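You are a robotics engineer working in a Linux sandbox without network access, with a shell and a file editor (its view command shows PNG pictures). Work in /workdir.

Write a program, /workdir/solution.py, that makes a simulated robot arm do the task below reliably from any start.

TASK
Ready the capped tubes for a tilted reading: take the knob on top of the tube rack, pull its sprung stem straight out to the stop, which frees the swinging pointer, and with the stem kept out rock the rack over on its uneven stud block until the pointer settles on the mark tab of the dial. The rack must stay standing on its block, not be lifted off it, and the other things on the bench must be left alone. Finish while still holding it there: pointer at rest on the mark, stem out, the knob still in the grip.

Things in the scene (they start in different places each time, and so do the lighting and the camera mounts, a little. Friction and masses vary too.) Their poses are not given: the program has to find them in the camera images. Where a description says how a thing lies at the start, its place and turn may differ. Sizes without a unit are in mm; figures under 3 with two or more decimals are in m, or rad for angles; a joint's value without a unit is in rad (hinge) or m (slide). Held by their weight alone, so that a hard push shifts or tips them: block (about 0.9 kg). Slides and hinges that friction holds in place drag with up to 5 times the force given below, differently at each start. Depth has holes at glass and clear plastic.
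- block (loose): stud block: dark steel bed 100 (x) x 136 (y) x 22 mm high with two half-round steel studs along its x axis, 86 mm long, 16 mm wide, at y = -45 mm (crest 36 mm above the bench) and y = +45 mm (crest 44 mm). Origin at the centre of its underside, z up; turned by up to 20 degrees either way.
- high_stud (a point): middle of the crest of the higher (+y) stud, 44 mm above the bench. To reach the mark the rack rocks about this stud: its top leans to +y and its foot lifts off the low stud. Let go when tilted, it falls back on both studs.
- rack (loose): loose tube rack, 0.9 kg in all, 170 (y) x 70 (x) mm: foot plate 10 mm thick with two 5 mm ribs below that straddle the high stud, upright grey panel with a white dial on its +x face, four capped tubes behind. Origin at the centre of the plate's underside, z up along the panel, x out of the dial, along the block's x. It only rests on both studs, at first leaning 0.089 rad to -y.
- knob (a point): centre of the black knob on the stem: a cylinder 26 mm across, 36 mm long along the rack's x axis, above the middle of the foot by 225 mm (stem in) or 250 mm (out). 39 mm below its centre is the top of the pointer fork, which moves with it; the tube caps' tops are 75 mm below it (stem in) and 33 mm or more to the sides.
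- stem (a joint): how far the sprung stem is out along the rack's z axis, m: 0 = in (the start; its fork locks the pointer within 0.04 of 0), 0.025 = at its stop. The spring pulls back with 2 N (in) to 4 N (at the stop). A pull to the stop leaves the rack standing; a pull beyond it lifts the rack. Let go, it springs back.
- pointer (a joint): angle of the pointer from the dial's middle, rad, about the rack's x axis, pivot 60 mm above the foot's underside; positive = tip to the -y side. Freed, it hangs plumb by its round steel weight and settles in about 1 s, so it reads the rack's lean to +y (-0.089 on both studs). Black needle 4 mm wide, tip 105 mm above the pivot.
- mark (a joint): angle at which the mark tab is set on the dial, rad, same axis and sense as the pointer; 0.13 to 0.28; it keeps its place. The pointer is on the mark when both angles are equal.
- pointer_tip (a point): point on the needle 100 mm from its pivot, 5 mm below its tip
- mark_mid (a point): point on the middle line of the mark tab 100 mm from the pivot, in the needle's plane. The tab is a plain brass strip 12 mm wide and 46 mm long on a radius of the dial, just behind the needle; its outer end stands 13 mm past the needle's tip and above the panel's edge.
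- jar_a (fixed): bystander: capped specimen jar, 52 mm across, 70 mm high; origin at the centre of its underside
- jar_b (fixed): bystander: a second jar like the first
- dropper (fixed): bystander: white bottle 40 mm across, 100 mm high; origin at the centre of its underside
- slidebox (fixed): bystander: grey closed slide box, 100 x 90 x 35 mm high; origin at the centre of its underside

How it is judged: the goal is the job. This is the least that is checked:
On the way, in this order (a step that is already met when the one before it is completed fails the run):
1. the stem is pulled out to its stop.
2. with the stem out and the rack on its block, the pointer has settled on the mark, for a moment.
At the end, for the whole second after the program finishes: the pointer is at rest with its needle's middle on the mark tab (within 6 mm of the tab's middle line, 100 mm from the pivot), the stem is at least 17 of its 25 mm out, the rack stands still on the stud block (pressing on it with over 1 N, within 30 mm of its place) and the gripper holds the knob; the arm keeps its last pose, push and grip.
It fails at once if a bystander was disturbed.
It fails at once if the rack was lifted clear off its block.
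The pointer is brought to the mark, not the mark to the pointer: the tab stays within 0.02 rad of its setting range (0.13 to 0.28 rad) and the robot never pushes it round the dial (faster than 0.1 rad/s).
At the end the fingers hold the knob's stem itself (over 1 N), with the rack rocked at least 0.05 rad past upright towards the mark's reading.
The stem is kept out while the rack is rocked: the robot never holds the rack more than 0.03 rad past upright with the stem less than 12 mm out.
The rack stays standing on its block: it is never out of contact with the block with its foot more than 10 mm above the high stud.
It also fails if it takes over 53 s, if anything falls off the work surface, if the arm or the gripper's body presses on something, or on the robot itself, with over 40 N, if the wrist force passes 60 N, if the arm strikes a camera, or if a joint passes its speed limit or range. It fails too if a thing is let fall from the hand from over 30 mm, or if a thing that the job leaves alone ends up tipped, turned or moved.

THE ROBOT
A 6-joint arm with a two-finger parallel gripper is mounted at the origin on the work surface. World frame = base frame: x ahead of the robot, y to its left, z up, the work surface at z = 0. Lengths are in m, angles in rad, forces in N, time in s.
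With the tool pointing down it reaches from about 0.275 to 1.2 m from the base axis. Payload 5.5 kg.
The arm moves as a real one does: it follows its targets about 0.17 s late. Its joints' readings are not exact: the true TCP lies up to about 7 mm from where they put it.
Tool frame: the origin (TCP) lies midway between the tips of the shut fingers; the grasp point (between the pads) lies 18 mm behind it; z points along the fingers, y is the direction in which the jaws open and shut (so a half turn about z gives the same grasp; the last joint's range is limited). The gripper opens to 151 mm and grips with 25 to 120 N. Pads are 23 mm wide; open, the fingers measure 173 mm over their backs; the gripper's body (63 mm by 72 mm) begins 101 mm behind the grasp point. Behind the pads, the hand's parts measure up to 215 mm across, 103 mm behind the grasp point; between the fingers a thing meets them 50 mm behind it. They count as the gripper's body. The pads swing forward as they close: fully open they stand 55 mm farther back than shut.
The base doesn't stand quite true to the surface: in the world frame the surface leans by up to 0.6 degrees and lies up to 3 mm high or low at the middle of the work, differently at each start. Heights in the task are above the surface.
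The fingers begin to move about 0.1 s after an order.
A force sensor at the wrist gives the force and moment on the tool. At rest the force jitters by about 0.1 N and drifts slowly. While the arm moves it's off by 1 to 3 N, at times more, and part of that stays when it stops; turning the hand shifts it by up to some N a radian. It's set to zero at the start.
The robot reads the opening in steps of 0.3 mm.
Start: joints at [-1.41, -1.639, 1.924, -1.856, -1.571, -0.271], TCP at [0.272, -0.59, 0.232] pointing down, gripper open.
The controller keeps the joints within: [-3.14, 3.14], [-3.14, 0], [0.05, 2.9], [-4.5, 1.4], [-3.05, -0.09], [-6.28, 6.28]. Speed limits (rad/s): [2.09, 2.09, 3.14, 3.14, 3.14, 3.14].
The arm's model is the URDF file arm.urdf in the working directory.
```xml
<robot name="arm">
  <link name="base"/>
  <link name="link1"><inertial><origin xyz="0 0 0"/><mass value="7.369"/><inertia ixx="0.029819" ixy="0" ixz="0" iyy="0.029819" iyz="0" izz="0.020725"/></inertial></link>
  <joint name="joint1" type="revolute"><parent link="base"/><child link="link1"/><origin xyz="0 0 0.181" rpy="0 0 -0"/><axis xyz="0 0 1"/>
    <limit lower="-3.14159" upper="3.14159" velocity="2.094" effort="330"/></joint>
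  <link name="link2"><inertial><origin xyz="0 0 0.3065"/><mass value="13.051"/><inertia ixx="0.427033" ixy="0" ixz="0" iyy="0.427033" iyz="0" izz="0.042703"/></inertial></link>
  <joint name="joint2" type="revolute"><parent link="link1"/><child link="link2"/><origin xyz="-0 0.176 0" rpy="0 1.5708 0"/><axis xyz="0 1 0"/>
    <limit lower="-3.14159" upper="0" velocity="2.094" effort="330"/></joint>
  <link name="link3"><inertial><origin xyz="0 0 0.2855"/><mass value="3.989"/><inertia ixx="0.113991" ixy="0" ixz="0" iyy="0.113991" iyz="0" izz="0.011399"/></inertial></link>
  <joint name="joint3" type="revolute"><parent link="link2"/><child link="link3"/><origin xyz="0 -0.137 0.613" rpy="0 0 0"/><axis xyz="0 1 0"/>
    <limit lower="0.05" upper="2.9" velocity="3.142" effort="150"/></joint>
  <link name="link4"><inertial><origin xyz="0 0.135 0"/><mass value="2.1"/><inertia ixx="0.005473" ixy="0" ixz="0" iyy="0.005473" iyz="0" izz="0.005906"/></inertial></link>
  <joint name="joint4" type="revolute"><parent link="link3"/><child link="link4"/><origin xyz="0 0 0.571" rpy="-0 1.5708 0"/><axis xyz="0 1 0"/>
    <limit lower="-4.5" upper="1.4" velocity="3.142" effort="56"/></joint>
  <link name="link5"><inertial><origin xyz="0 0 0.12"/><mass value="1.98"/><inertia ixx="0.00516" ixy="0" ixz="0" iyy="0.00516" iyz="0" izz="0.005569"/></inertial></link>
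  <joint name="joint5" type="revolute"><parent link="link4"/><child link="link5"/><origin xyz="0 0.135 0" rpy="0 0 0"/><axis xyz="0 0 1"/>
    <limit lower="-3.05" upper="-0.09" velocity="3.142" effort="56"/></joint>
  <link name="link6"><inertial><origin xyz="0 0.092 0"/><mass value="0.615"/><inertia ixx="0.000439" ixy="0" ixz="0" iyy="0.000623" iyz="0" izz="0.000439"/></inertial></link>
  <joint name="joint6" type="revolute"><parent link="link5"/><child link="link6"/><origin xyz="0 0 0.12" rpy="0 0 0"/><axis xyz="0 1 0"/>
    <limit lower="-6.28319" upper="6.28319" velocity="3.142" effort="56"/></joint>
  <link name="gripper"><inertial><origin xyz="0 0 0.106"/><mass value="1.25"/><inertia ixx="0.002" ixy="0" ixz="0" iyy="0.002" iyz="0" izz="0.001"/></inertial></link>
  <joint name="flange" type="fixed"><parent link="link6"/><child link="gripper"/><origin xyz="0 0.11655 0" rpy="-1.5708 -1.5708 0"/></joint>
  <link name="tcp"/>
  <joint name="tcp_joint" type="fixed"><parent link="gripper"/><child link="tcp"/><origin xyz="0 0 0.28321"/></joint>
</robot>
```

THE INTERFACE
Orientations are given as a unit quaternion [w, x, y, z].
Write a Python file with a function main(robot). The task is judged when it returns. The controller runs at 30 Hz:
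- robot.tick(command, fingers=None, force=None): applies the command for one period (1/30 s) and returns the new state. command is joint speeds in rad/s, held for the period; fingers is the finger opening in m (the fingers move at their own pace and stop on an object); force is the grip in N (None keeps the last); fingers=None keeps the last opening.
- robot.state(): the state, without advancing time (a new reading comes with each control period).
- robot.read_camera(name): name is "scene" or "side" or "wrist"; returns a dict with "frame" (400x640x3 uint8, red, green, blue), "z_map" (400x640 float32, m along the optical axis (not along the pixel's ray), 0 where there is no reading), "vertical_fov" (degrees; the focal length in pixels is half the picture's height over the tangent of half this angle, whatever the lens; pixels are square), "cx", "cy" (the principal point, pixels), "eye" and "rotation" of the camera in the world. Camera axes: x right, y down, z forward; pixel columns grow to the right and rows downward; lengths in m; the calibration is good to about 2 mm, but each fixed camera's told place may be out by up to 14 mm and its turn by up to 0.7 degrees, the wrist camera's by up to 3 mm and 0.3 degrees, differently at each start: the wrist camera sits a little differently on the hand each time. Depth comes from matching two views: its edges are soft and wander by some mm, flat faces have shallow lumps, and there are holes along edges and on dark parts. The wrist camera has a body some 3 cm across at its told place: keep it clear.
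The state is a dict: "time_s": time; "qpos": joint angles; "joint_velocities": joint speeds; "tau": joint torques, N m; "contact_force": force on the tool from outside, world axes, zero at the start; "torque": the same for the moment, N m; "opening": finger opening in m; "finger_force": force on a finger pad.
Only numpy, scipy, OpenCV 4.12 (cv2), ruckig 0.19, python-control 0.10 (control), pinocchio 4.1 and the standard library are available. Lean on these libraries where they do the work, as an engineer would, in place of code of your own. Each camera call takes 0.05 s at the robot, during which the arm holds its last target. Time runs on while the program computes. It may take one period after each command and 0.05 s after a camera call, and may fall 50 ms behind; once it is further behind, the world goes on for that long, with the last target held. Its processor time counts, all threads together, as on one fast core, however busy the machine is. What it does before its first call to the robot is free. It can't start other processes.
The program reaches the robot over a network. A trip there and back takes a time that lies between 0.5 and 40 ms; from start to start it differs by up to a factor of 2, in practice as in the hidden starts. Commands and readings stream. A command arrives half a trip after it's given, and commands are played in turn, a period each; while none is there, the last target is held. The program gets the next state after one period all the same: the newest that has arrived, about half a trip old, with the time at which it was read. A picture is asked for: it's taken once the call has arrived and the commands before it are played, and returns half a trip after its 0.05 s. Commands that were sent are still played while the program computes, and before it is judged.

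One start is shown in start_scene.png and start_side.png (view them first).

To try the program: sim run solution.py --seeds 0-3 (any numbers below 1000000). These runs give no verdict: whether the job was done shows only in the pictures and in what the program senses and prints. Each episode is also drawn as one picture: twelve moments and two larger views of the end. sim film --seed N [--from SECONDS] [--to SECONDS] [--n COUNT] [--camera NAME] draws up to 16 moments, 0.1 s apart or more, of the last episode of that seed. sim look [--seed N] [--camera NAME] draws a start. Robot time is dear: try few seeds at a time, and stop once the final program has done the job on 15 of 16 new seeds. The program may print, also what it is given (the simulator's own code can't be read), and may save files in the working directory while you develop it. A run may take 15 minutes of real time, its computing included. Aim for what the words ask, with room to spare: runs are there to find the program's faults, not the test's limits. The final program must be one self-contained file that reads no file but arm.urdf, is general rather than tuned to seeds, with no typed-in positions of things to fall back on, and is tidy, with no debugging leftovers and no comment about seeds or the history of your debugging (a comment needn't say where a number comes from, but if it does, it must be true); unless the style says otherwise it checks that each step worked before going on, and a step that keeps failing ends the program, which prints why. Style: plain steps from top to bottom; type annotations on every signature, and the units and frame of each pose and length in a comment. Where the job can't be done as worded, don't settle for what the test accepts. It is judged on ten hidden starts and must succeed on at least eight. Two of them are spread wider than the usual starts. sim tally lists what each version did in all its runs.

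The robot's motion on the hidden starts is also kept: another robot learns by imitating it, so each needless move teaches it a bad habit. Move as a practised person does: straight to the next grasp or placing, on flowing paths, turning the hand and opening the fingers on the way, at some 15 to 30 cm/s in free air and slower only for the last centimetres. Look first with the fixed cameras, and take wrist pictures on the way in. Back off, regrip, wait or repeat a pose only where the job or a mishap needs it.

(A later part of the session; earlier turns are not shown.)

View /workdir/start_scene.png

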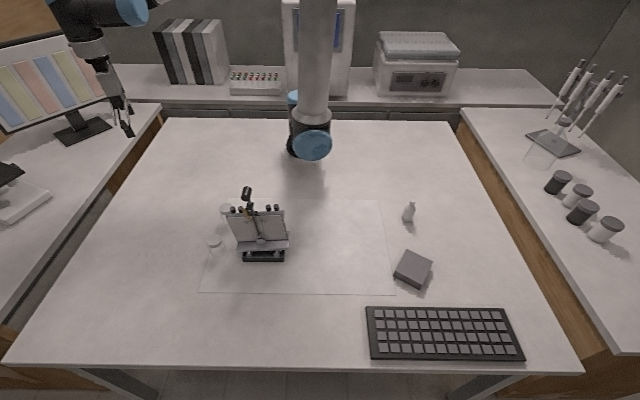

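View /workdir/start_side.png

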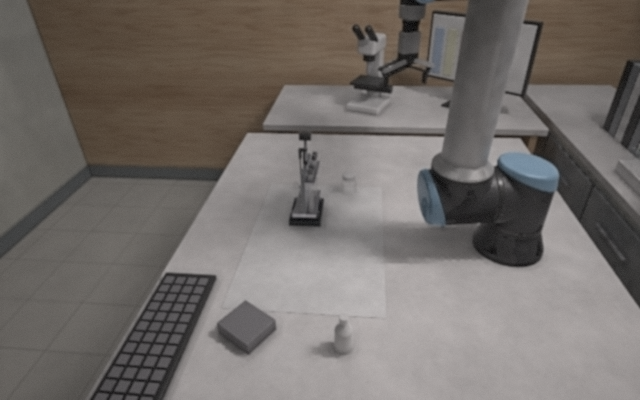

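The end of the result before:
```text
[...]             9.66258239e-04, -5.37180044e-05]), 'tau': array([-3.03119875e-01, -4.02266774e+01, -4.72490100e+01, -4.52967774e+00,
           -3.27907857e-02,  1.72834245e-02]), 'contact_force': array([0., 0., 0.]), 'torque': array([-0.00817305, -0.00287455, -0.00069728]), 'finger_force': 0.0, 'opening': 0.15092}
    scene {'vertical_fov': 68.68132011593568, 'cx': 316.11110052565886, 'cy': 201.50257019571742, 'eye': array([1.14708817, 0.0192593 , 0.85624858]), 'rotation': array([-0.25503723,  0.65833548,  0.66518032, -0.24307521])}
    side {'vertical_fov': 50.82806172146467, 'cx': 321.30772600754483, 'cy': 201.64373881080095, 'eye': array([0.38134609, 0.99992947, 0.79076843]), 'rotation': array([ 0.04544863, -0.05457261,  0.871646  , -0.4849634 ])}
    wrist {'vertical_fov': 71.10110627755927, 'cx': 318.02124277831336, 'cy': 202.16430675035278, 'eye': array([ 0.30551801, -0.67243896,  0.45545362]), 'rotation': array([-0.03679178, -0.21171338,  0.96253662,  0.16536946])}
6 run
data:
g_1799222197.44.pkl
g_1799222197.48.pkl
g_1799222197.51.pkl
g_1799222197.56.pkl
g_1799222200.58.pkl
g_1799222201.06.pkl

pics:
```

```bash
cd /workdir; cat > v.py <<'E'
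import numpy as np,pickle,glob,cv2
from scipy.spatial.transform import Rotation as Ro
def Rm(q): return Ro.from_quat(np.r_[q[1:],q[0]]).as_matrix()
def cloud(c):
    f=200/np.tan(np.radians(c['vertical_fov'])/2);v,u=np.mgrid[:400,:640];z=c['z_map']
    return np.stack([(u-c['cx'])/f*z,(v-c['cy'])/f*z,z],-1)@Rm(c['rotation']).T+c['eye']
def proj(c,p):
    f=200/np.tan(np.radians(c['vertical_fov'])/2);q=(p-c['eye'])@Rm(c['rotation'])
    return q[...,:2]/q[...,2:]*f+[c['cx'],c['cy']]
if __name__=="__main__":
  rows=[]
  for fn in sorted(glob.glob('data/g_*')):
    d=pickle.load(open(fn,'rb'));r=[]
    P=cloud(d['scene']);m=(P[...,2]>.1)&(P[...,2]<.3)&(P[...,0]>.35)&(P[...,0]<.9)&(abs(P[...,1])<.45)&(d['scene']['z_map']>0)
    c0=np.median(P[m],0);print(c0,m.sum())
    for n in('scene','side'):
        c=d[n];u,v=proj(c,c0).astype(int);sl=np.s_[max(v-60,0):max(v-60,0)+120,u-60:u+60]
        P=cloud(c)
        h=cv2.applyColorMap(np.clip(P[...,2]/.3*255,0,255).astype('u1'),cv2.COLORMAP_TURBO);h[c['z_map']==0]=0
        r+=[cv2.resize(x[sl],None,fx=4,fy=4,interpolation=cv2.INTER_CUBIC) for x in(c['frame'][...,::-1],h)]
    rows.append(np.hstack(r))
  cv2.imwrite('a.png',np.vstack(rows[:3]));cv2.imwrite('b.png',np.vstack(rows[3:]))
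  cv2.imwrite('w.png',d['wrist']['frame'][...,::-1])
E
python3 v.py
```

View /workdir/a.png

View /workdir/b.png

View /workdir/w.png

```text
[ 0.67910956 -0.01339065  0.17194791] 1549
[ 0.42321087 -0.13798533  0.14958757] 908
[ 0.50742869 -0.00527605  0.15176809] 1075
[ 0.56560312 -0.17462245  0.15323828] 1200
[0.67123061 0.13206923 0.16141005] 1454
[0.60140007 0.02580717 0.16720971] 1441
```

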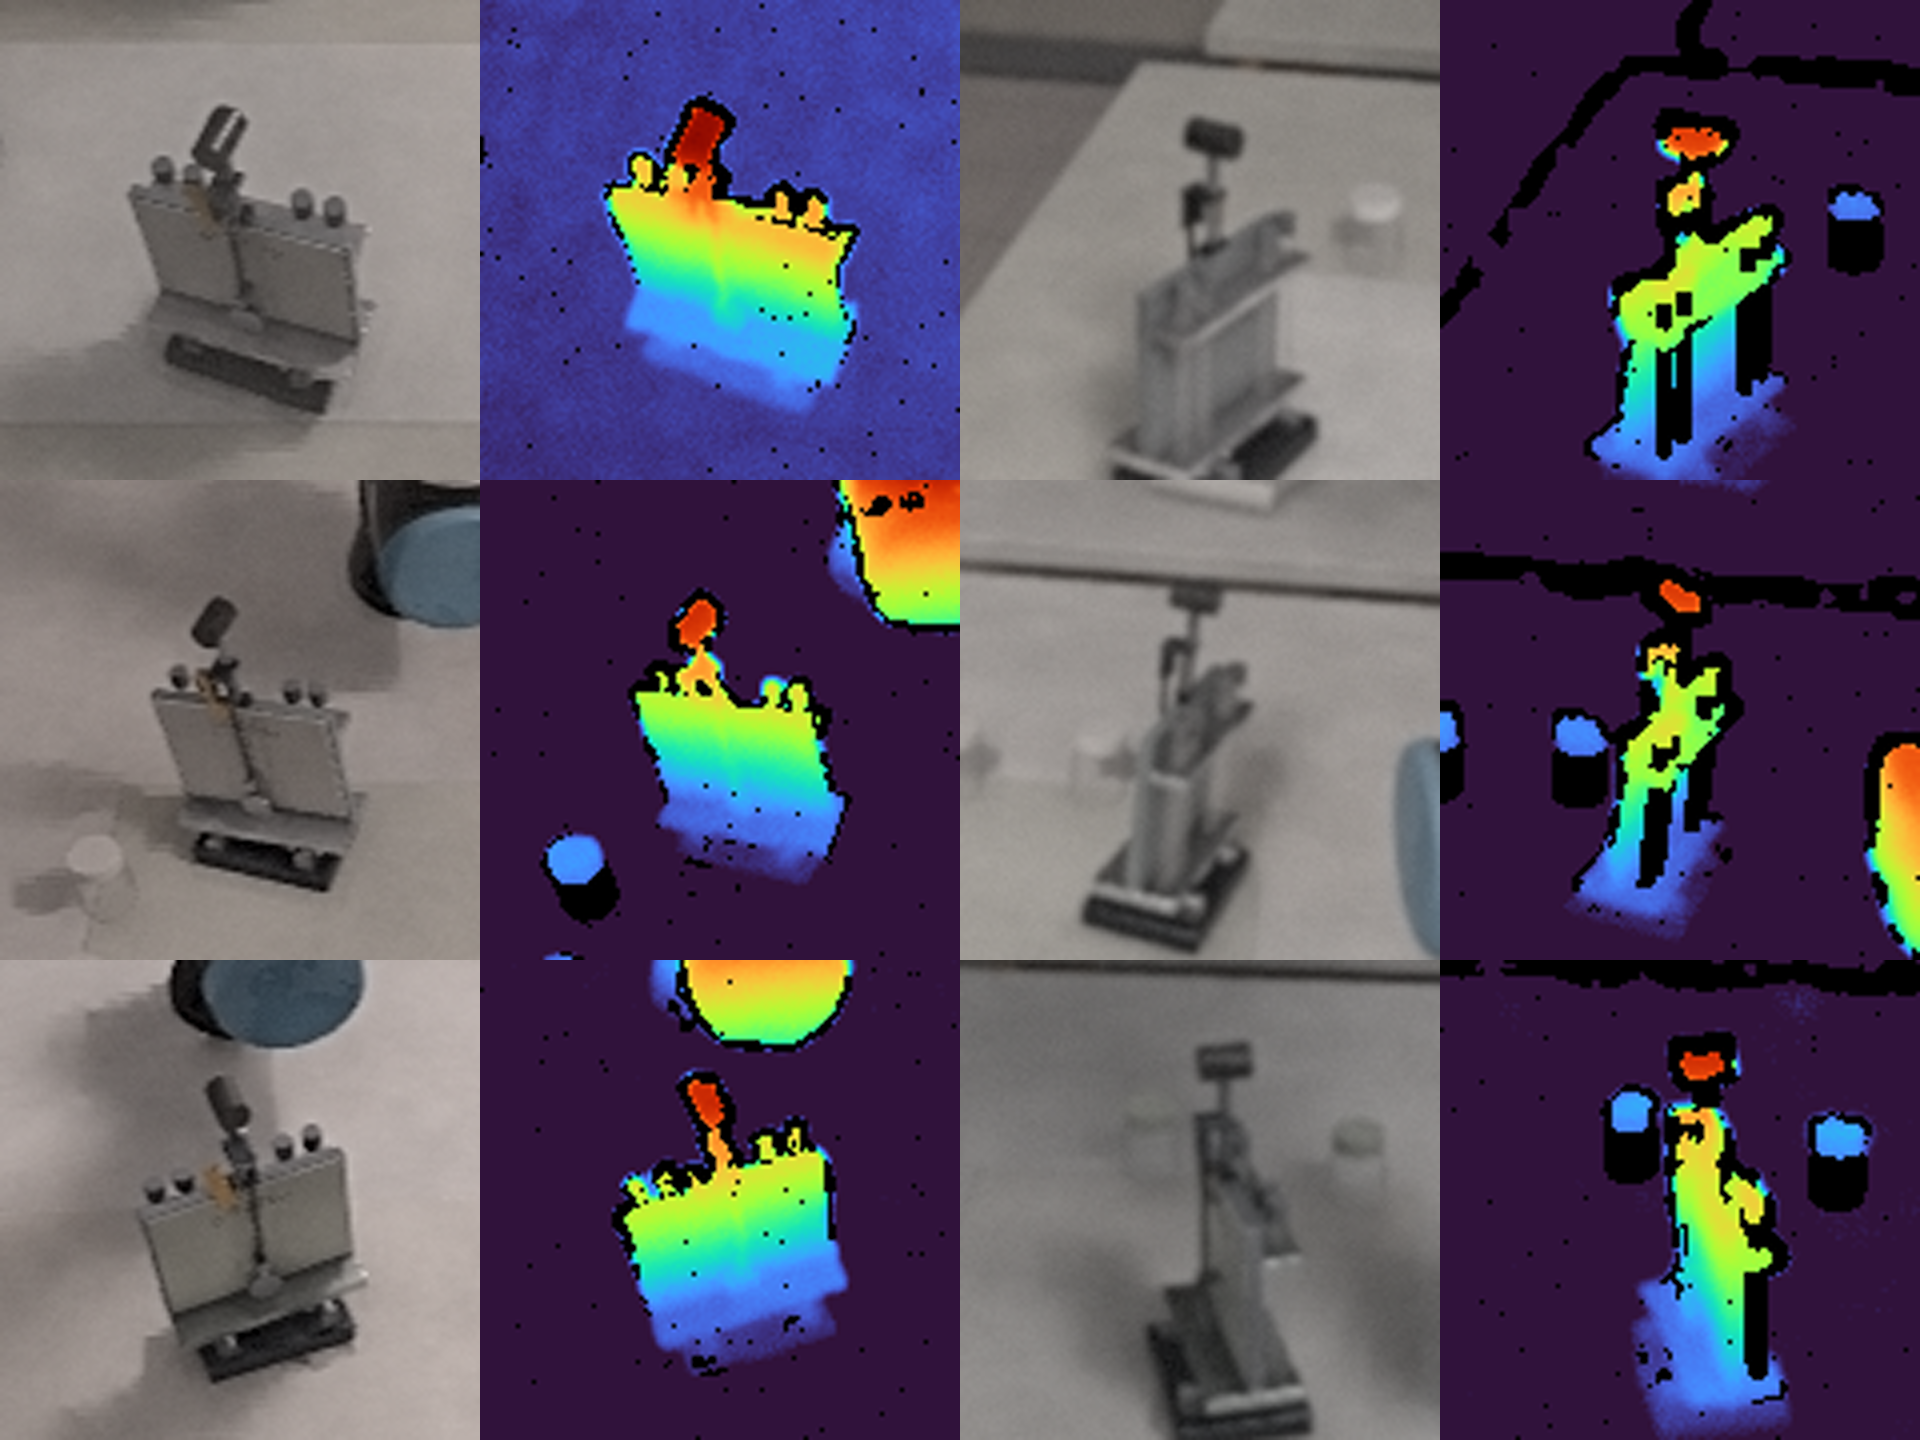

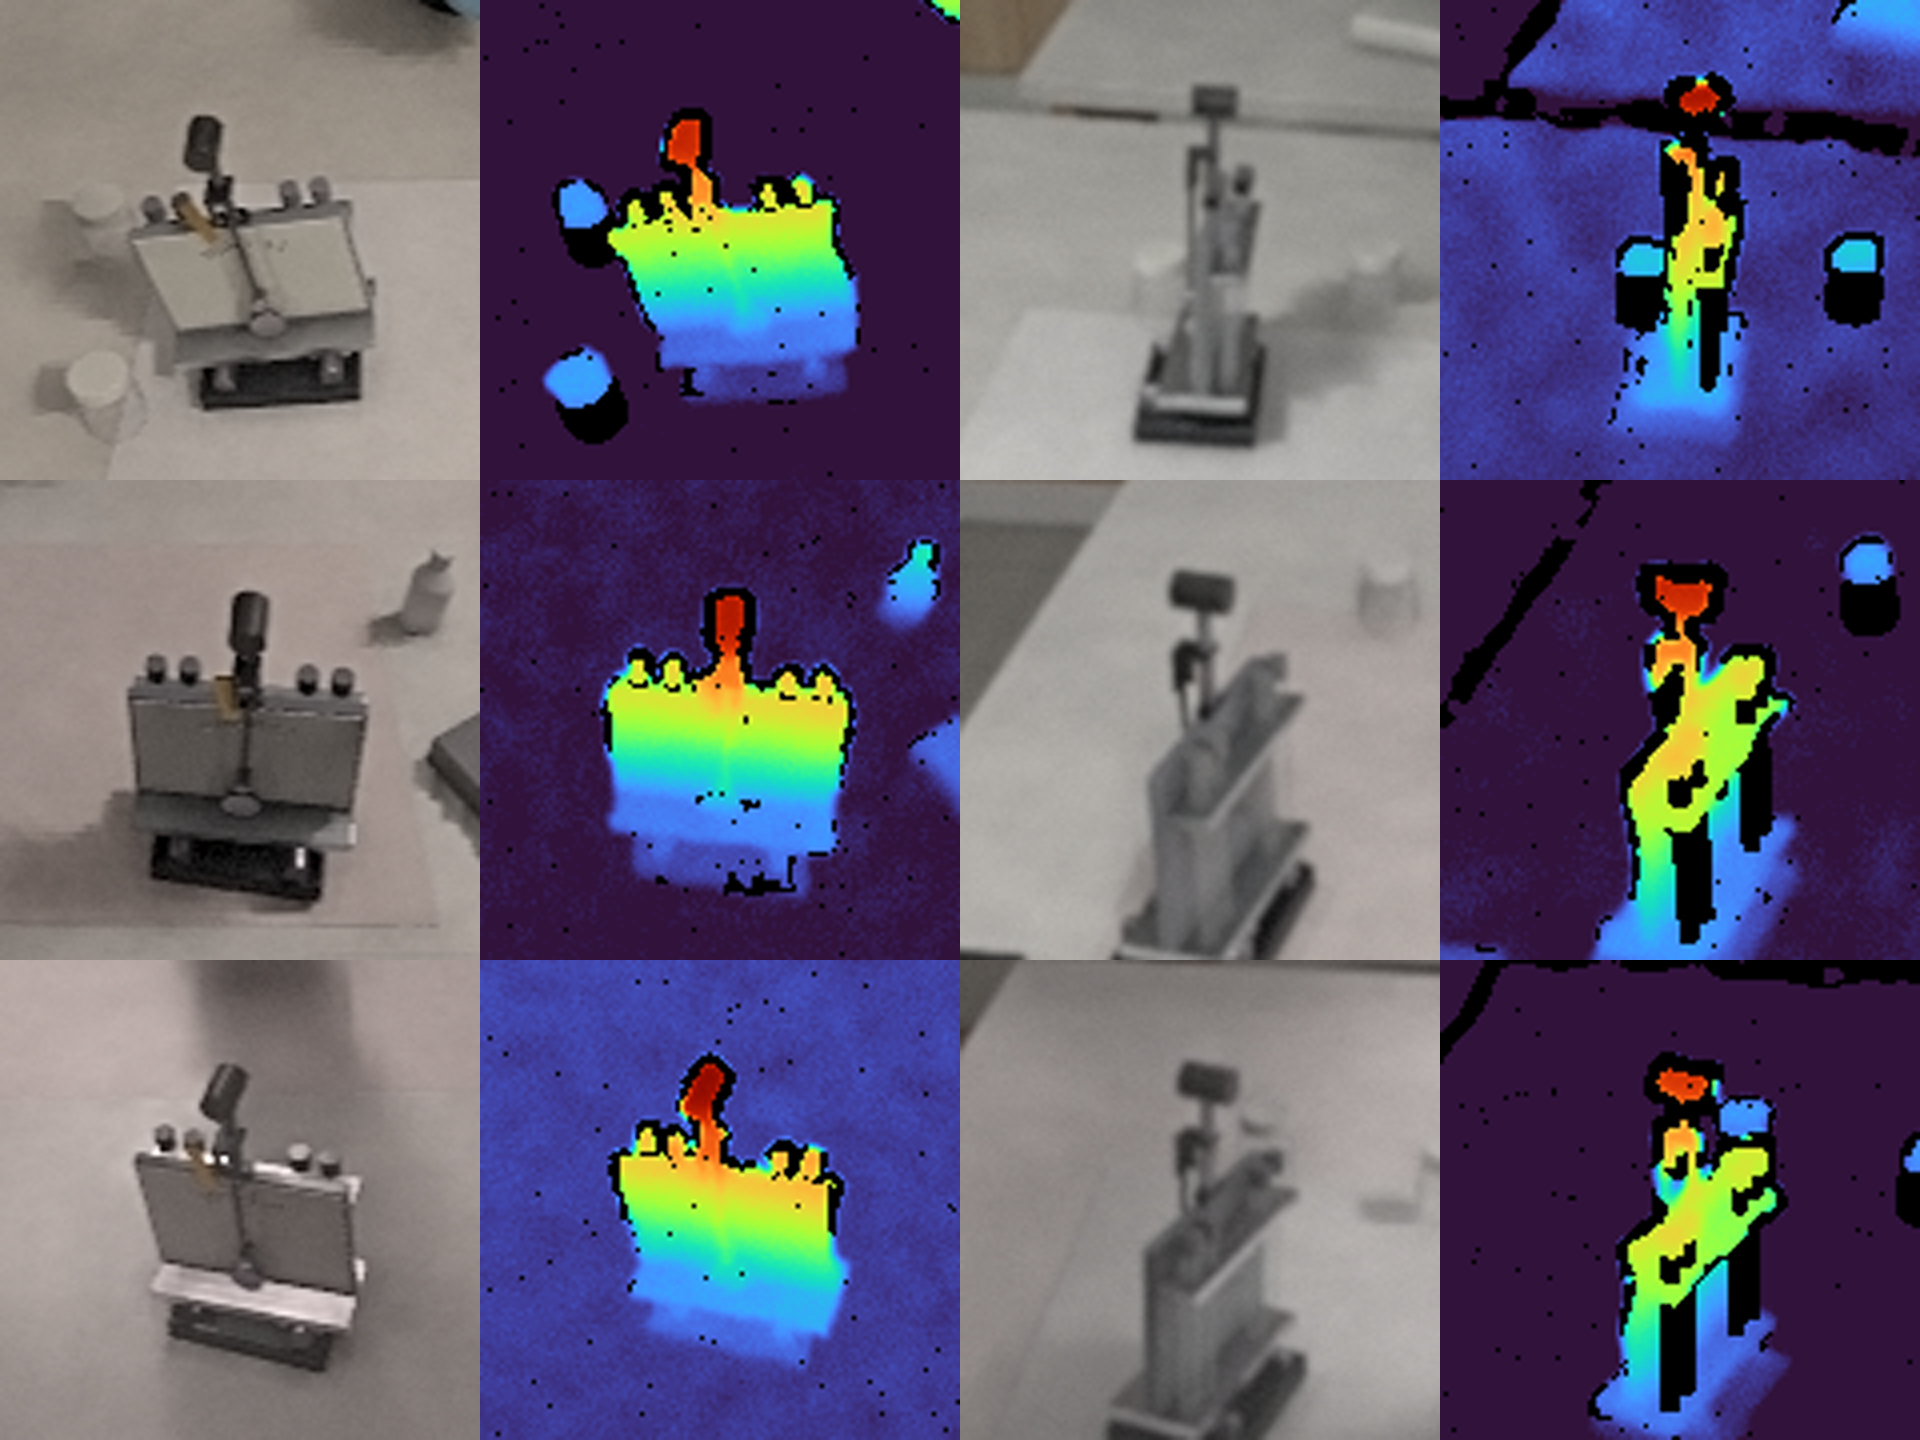

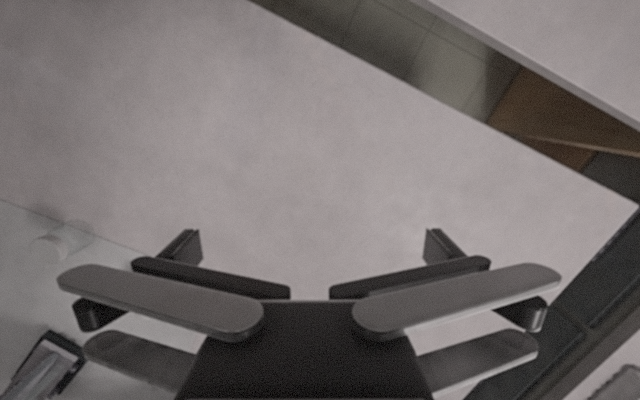

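```bash
cd /workdir; cat > core.py <<'E'
import cv2
import numpy as np
import pinocchio as pin
from scipy.spatial.transform import Rotation
DT=1/30
class Pic:
    def __init__(s,c):
        s.rgb=c['frame'];s.z=c['z_map'];s.eye=np.asarray(c['eye']);s.R=Rotation.from_quat(np.roll(c['rotation'],-1)).as_matrix()
        s.f=200/np.tan(np.radians(c['vertical_fov'])/2);s.c=np.array([c['cx'],c['cy']])
    def cloud(s):
        v,u=np.mgrid[:400,:640];z=s.z
        return np.stack([(u-s.c[0])/s.f*z,(v-s.c[1])/s.f*z,z],-1)@s.R.T+s.eye
    def proj(s,p):
        q=(p-s.eye)@s.R;return q[...,:2]/q[...,2:]*s.f+s.c
def coarse(pic):
    P=pic.cloud();ok=pic.z>0;r=np.hypot(P[...,0],P[...,1])
    area=ok&(r>.3)&(r<1.)&(P[...,0]>.25)&(abs(P[...,1])<.48)
    B=P[area&(abs(P[...,2])<.04)][::7];keep=np.ones(len(B),bool)
    for t in(.015,.006,.004,.004):
        A=np.c_[B[:,:2],np.ones(len(B))];co=np.linalg.lstsq(A[keep],B[keep,2],rcond=None)[0];keep=abs(A@co-B[:,2])<t
    h=P[...,2]-P[...,:2]@co[:2]-co[2]
    n,lab,st,_=cv2.connectedComponentsWithStats((area&(h>.105)&(h<.16)).astype('u1'))
    i=1+np.argmax(st[1:,4]);Q=P[lab==i][:,:2];keep=np.ones(len(Q),bool)
    for t in(.008,.004,.003):
        c=Q[keep].mean(0);nrm=np.linalg.svd(Q[keep]-c,full_matrices=False)[2][1];keep=abs((Q-c)@nrm)<t
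    nrm*=np.sign(nrm[0]);yaw=np.arctan2(nrm[1],nrm[0])
    k=area&(h>.255)&(h<.3)&(np.linalg.norm(P[...,:2]-c,axis=-1)<.06)
    K=np.median(P[k],0)
    print('co',co.round(4),'yaw',yaw.round(3),'K',K.round(4),k.sum(),'h',np.median(h[k]).round(4),'rel',((K[:2]-c)@nrm).round(4),((K[:2]-c)@[-nrm[1],nrm[0]]).round(4))
    K[2]-=.010
    return K,yaw
model=pin.buildModelFromUrdf('arm.urdf');data=model.createData();fid=model.getFrameId('tcp')
def fk(q):
    pin.framesForwardKinematics(model,data,q);return data.oMf[fid].copy()
def ik(T,q):
    q=q.copy()
    for _ in range(20):
        e=pin.log6(fk(q).actInv(T)).vector
        if np.linalg.norm(e)<1e-7:break
        q+=np.linalg.solve(pin.computeFrameJacobian(model,data,q,fid),e)
    return q
E
cat > t.py <<'E'
from core import *
import glob,pickle
for fn in sorted(glob.glob('data/g_*')):
    d=pickle.load(open(fn,'rb'));coarse(Pic(d['scene']))
T=fk(d['s']['qpos']);w=Pic(d['wrist']);print(T,T.actInv(pin.SE3(w.R,w.eye)))
E
python3 t.py
cat core.py > ex.py; cat >> ex.py <<'E'
import pickle
def main(robot):
    q=robot.state()['qpos'].copy();sc=robot.read_camera('scene');K,yaw=coarse(Pic(sc))
    Rr=Rotation.from_euler('ZX',[yaw,.089]).as_matrix()
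    def pose(tilt,back):
        R=Rr@Rotation.from_euler('y',tilt).as_matrix()@SIGN
        return pin.SE3(R,K+R[:,2]*(.018-back))
    out=[];log=[]
    def go(T,dur,shots=()):
        nonlocal q
        T0=fk(q);n=int(dur*30)
        for i in range(1,n+1):
            s=i/n;s=s**3*(10-15*s+6*s*s)
            p=T0.translation*(1-s)+T.translation*s
            R=T0.rotation@pin.exp3(s*pin.log3(T0.rotation.T@T.rotation))
            qn=ik(pin.SE3(R,p),q);st=robot.tick((qn-q)/DT,fingers=.06);q=qn;log.append((q,st))
            if i in shots: out.append((robot.read_camera('wrist'),robot.state()))
    def snap():
        for _ in range(12):st=robot.tick(np.zeros(6));log.append((q,st))
        out.append((robot.read_camera('wrist'),st));print(np.round(q-st['qpos'],4),st['contact_force'].round(2))
    T0=fk(q);global SIGN
    SIGN=np.diag([1.,-1,-1]) if CAMX>0 else np.diag([-1.,1,-1])
    go(pose(.45,.16),3.5);snap()
    go(pose(.45,.05),1.2,(12,24));snap()
    go(pose(.0,.05),1.5);snap()
    pickle.dump((sc,K,yaw,out,log),open(f'data/e_{K[0]:.3f}.pkl','wb'))
E
```

```text
co [-0.0093  0.0144  0.0223] yaw -0.34 K [ 0.6753 -0.0237  0.289 ] 101 h 0.2733 rel 0.0005 -0.0157
co [ 0.0009  0.0187 -0.0085] yaw -0.259 K [ 0.4215 -0.1442  0.2587] 65 h 0.2698 rel -0.0001 -0.0147
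co [-0.0072  0.0062 -0.0037] yaw 0.33 K [ 0.5114 -0.0136  0.264 ] 57 h 0.2714 rel 0.0003 -0.0129
co [ 0.0127  0.     -0.0136] yaw 0.061 K [ 0.5665 -0.1808  0.2656] 72 h 0.2722 rel -0.0009 -0.0105
co [-0.0058  0.0046  0.0046] yaw -0.136 K [0.6716 0.1232 0.2748] 83 h 0.2734 rel 0.0011 -0.0123
co [-0.0129 -0.0002  0.0237] yaw -0.288 K [0.5988 0.018  0.2881] 77 h 0.2721 rel -0.0003 -0.0114
  R =
    0.418507    -0.908214 -5.39846e-06
   -0.908214    -0.418507  4.34974e-06
-6.20979e-06  3.08255e-06           -1
  p =  0.272027 -0.590356  0.232009
   R =
  0.00134936      -0.9426     -0.33392
    0.999999   0.00100409   0.00120658
-0.000802041    -0.333921     0.942601
  p =  0.0885638 0.00392653  -0.223442
```

```bash
cd /workdir; echo "CAMX=1" >> ex.py; sim run ex.py --seeds 0-2; cat > v2.py <<'E'
from core import *
import glob,pickle
for j,fn in enumerate(sorted(glob.glob('data/e_*'))):
    sc,K,yaw,out,log=pickle.load(open(fn,'rb'));r=[];r2=[]
    for c,st in [out[i] for i in(0,2,3,4)]:
        p=Pic(c);u,v=p.proj(K-[0,0,.07]).astype(int);sl=np.s_[v-100:v+100,u-100:u+100]
        h=cv2.applyColorMap(np.clip(p.cloud()[...,2]/.3*255,0,255).astype('u1'),cv2.COLORMAP_TURBO);h[p.z==0]=0
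        r.append(cv2.resize(p.rgb[sl][...,::-1],(500,500),interpolation=cv2.INTER_CUBIC));r2.append(cv2.resize(h[sl],(500,500),interpolation=0))
    cv2.imwrite(f'e{j}.png',np.vstack([np.hstack(r),np.hstack(r2)]))
E
python3 v2.py; ls pics
```

View /workdir/e0.png

View /workdir/e1.png

```text
seed 0: ran (9.02 s)
  peaks (forces smoothed over 0.04 s; joint_speed as a share of its limit): {'wrist_N': 1.06, 'joint_speed': 0.29}
  printed:
    co [-0.0093  0.0144  0.0223] yaw -0.34 K [ 0.6753 -0.0237  0.289 ] 101 h 0.2733 rel 0.0005 -0.0157
    [ 0.  0. -0.  0.  0. -0.] [-0.53 -0.18  0.05]
    [ 0.     -0.      0.0001 -0.0001  0.      0.    ] [-0.32 -0.22  0.41]
    [-0.     -0.0001  0.0001 -0.0002  0.      0.    ] [-0.22  0.06 -0.1 ]
seed 1: ran (9.02 s)
  peaks (forces smoothed over 0.04 s; joint_speed as a share of its limit): {'wrist_N': 1.1, 'joint_speed': 0.34}
  printed:
    co [-0.0072  0.0062 -0.0037] yaw 0.33 K [ 0.5114 -0.0136  0.264 ] 57 h 0.2714 rel 0.0003 -0.0129
    [ 0.  0. -0.  0.  0. -0.] [ 0.26  0.5  -0.33]
    [-0.     -0.      0.0001 -0.0001 -0.     -0.    ] [ 0.24  0.61 -0.18]
    [-0.0001 -0.0001  0.0001 -0.0001  0.0001 -0.0001] [-0.22  0.61  0.23]
seed 2: ran (9.01 s)
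  peaks (forces smoothed over 0.04 s; joint_speed as a share of its limit): {'wrist_N': 1.08, 'joint_speed': 0.21}
  printed:
    co [ 0.0009  0.0187 -0.0085] yaw -0.259 K [ 0.4215 -0.1442  0.2587] 65 h 0.2698 rel -0.0001 -0.0147
    [ 0.  0. -0.  0.  0. -0.] [-0.02 -0.01  0.17]
    [-0.     -0.      0.0001 -0.0001 -0.     -0.    ] [ 0.21 -0.02  0.31]
    [-0.0001 -0.0001  0.0001 -0.0001  0.0001 -0.0001] [0.24 0.23 0.06]
seed 0 drawn, picture: /workdir/pics/film_9_0.png
seed 1 drawn, picture: /workdir/pics/film_9_1.png
seed 2 drawn, picture: /workdir/pics/film_9_2.png
3 run
film_9_0.png
film_9_1.png
film_9_2.png
```

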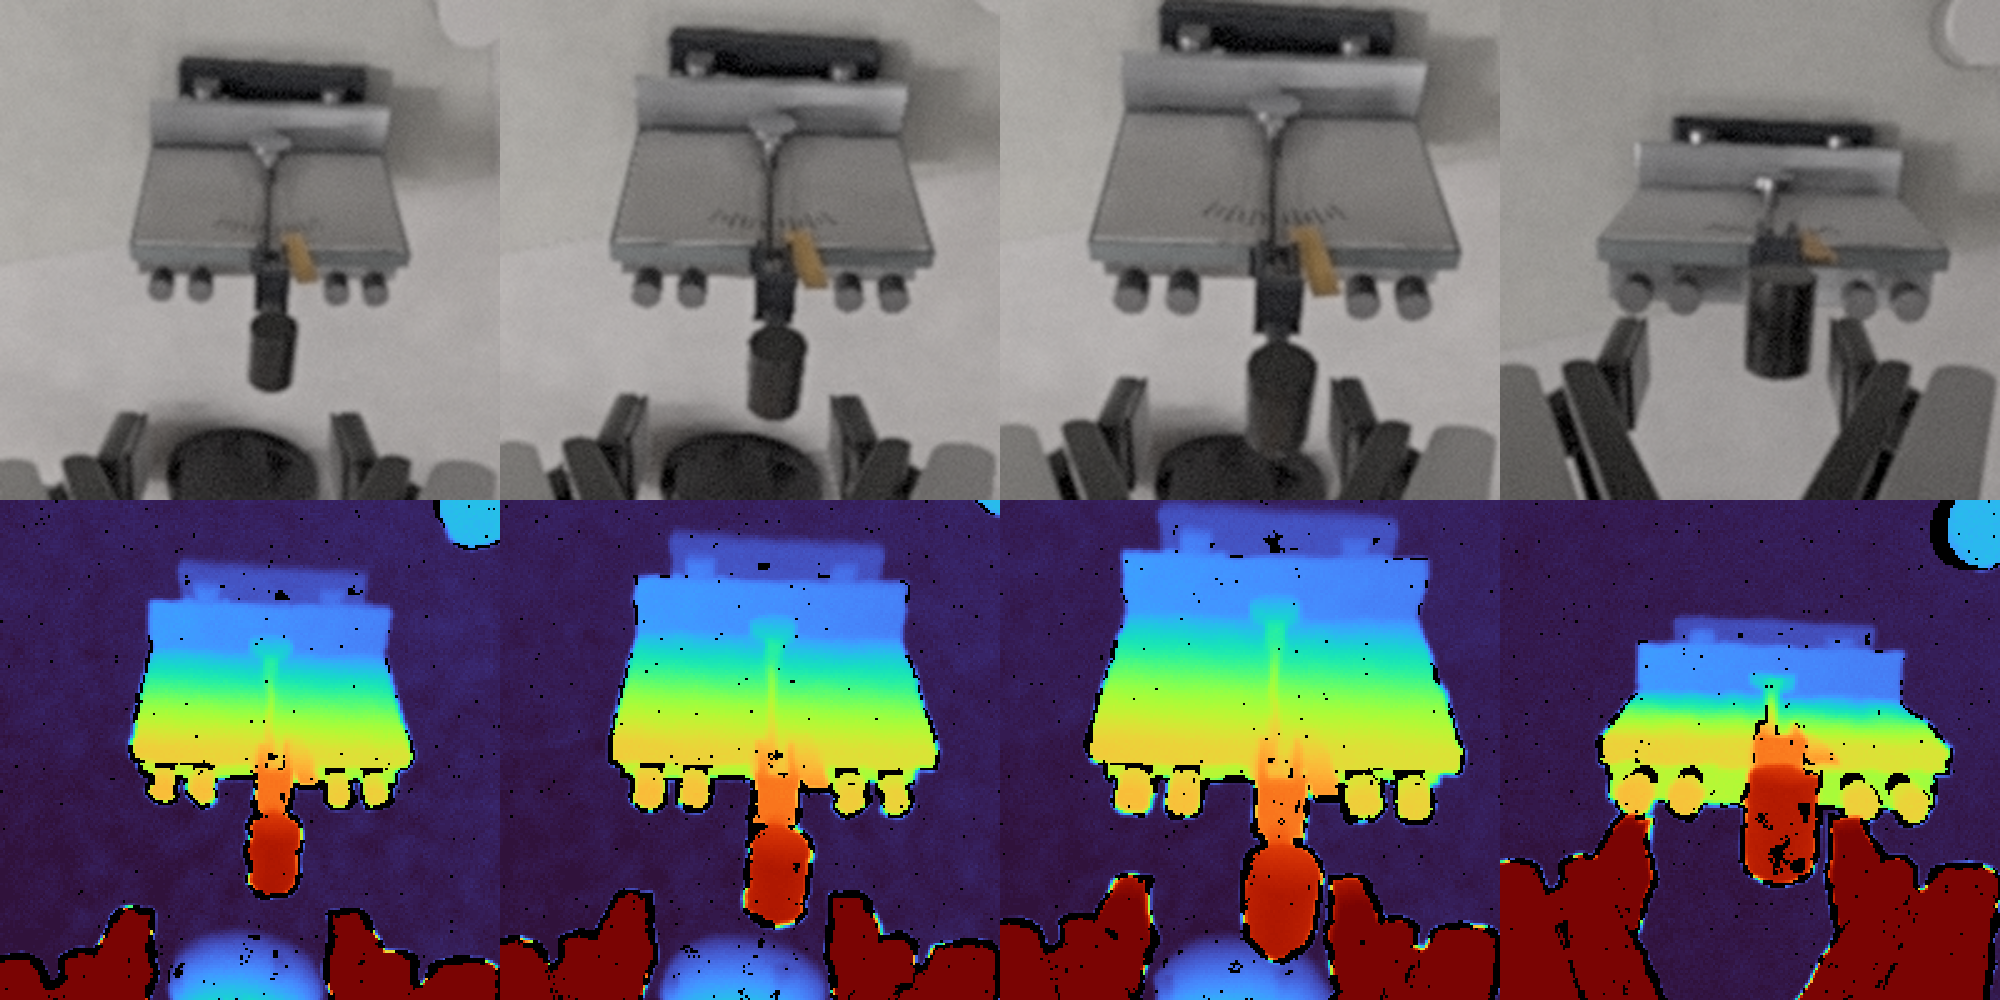

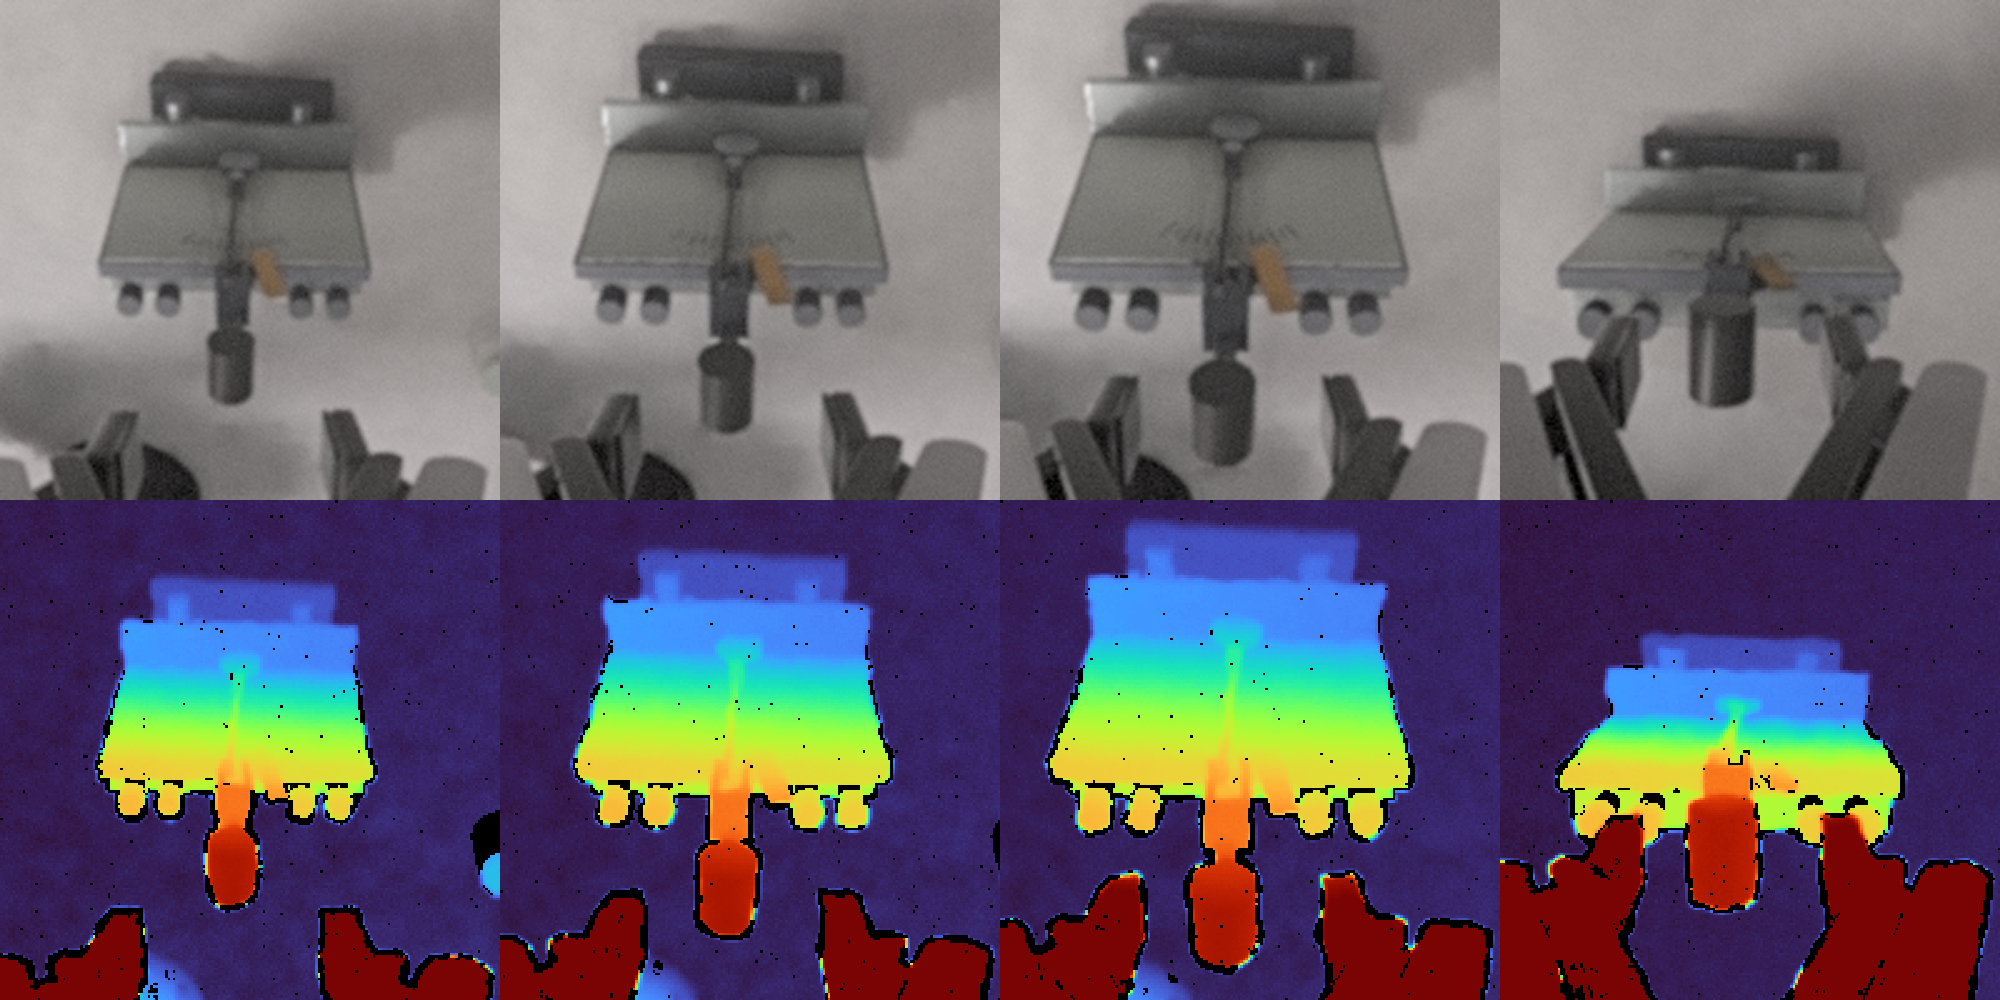

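```bash
cd /workdir; cat > v3.py <<'E'
from core import *
import glob,pickle
from scipy.optimize import least_squares
ims=[]
for j,fn in enumerate(sorted(glob.glob('data/e_*'))):
    sc,K0,yaw,out,log=pickle.load(open(fn,'rb'));print(K0,yaw)
    for i,(c,st) in enumerate(out):
        p=Pic(c);P=p.cloud()[p.z>0];col=p.rgb[p.z>0];K=K0.copy()
        R=Rotation.from_euler('ZX',[yaw,.089]).as_matrix()
        L=(P-K)@R
        m=(abs(L[:,0])<.03)&(abs(L[:,1])<.065)&(abs(L[:,1])>.025)&(L[:,2]<-.1)&(L[:,2]>-.18)
        Q=P[m];keep=np.ones(len(Q),bool)
        for t in(.005,.003,.002):
            cc=Q[keep].mean(0);n=np.linalg.svd(Q[keep]-cc,full_matrices=False)[2][2];keep=abs((Q-cc)@n)<t
        n*=np.sign(n[0]);yw=np.arctan2(n[1],n[0]);pt=-np.arcsin(n[2])
        R=Rotation.from_euler('ZYX',[yw,pt,.089]).as_matrix();L=(P-K)@R
        m=(abs(L[:,0])<.03)&(abs(L[:,1])<.02)&(abs(L[:,2])<.02);Q=L[m]
        def res(x):
            d=Q-x;a=np.hypot(d[:,1],d[:,2])-.013;b=abs(d[:,0])-.018
            return np.hypot(np.maximum(a,0),np.maximum(b,0))+np.minimum(np.maximum(a,b),0)
        x=least_squares(res,np.median(Q,0)-[0,0,.008],loss='cauchy',f_scale=.001).x
        K=K+R@x;L=(P-K)@R
        m=(L[:,0]>.02)&(L[:,0]<.032)&(abs(L[:,1])<.075)&(abs(L[:,1])>.025)&(abs(L[:,2]+.215)<.006);co=np.polyfit(L[m,1],L[m,2],1)
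        T=fk(st['qpos']);W=T.actInv(pin.SE3(p.R,p.eye))
        print(i,'K',(K*1e3).round(1),'yaw %.3f pitch %.3f panel %.1f'%(yw,pt,(cc-K)@n*1e3),'foot',co.round(4),m.sum(),W.translation.round(4))
        if i==3:
            im=np.full((900,1200,3),(255,200,200),'u1');m=(abs(L[:,0])<.06)&(abs(L[:,1])<.1)&(L[:,2]<.02)
            for l,cl in zip(L[m],col[m]):
                cl=tuple(int(a) for a in cl[::-1])
                cv2.circle(im,(int(330+l[1]*3000),int(70-l[2]*3000)),2,cl,-1)
                cv2.circle(im,(int(900+l[0]*3000),int(70-l[2]*3000)),1,cl,-1)
            for k in range(-4,5):cv2.line(im,(900+k*30,0),(900+k*30,900),(0,0,255 if k else 0),1)
            for k in(0,39,47,60,165,225):cv2.line(im,(0,70+3*k),(1200,70+3*k),(0,155,0),1)
            ims.append(im)
cv2.imwrite('a.png',np.vstack(ims[:2]))
E
python3 v3.py
```

View /workdir/a.png

```text
[ 0.4214825  -0.14422591  0.24874978] -0.25852671175182823
0 K [ 420.1 -158.4  217.6] yaw -0.285 pitch -0.015 panel 3.6 foot [-0.5517 -0.1793] 31 [ 0.0886  0.0039 -0.2234]
1 K [ 419.8 -159.2  217.1] yaw -0.288 pitch -0.012 panel 3.9 foot [-0.4669 -0.1849] 30 [ 0.0886  0.0039 -0.2281]
2 K [ 420.4 -157.1  217.2] yaw -0.285 pitch -0.003 panel 4.7 foot [-0.5583 -0.179 ] 47 [ 0.0886  0.0039 -0.2313]
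3 K [ 420.8 -156.4  217.1] yaw -0.286 pitch -0.007 panel 4.2 foot [-0.5725 -0.1788] 44 [ 0.0886  0.0039 -0.2234]
4 K [ 418.2 -156.4  241.1] yaw -0.291 pitch 0.002 panel 5.9 foot [ 0.4216 -0.2455] 7 [ 0.0886  0.0039 -0.2234]
[ 0.51138817 -0.0136459   0.25398163] 0.3297469386224867
0 K [496.  -13.8 263. ] yaw 0.317 pitch 0.006 panel 6.9 foot [-0.0022 -0.21  ] 159 [ 0.0886  0.0039 -0.2234]
1 K [496.2 -15.2 264.1] yaw 0.317 pitch 0.003 panel 6.8 foot [-0.0075 -0.2106] 310 [ 0.0886  0.0039 -0.2274]
2 K [496.7 -14.3 262.9] yaw 0.314 pitch 0.008 panel 6.8 foot [-0.0034 -0.2098] 161 [ 0.0886  0.0039 -0.2313]
3 K [496.1 -14.5 264.3] yaw 0.312 pitch 0.006 panel 7.4 foot [-0.0056 -0.2102] 424 [ 0.0886  0.0039 -0.2234]
4 K [495.1 -14.8 265.2] yaw 0.309 pitch 0.004 panel 6.6 foot [-0.0089 -0.2126] 457 [ 0.0886  0.0039 -0.2234]
[ 0.67530313 -0.02367052  0.27895061] -0.3397731319053324
0 K [670.9 -27.5 272.7] yaw -0.346 pitch -0.010 panel 6.3 foot [ 0.0075 -0.2147] 368 [ 0.0886  0.0039 -0.2234]
1 K [670.9 -27.3 272.8] yaw -0.342 pitch -0.005 panel 7.0 foot [ 0.0069 -0.2145] 366 [ 0.0886  0.0039 -0.2274]
2 K [670.9 -28.  272.7] yaw -0.341 pitch -0.000 panel 7.5 foot [ 0.0048 -0.2142] 446 [ 0.0886  0.0039 -0.2313]
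3 K [671.2 -27.1 272.7] yaw -0.342 pitch -0.003 panel 7.2 foot [ 0.0027 -0.2139] 577 [ 0.0886  0.0039 -0.2234]
Traceback (most recent call last):
  File "/workdir/v3.py", line 23, in <module>
    m=(L[:,0]>.02)&(L[:,0]<.032)&(abs(L[:,1])<.075)&(abs(L[:,1])>.025)&(abs(L[:,2]+.215)<.006);co=np.polyfit(L[m,1],L[m,2],1)
                                                                                                  ~~~~~~~~~~^^^^^^^^^^^^^^^^^
TypeError: expected non-empty vector for x
```

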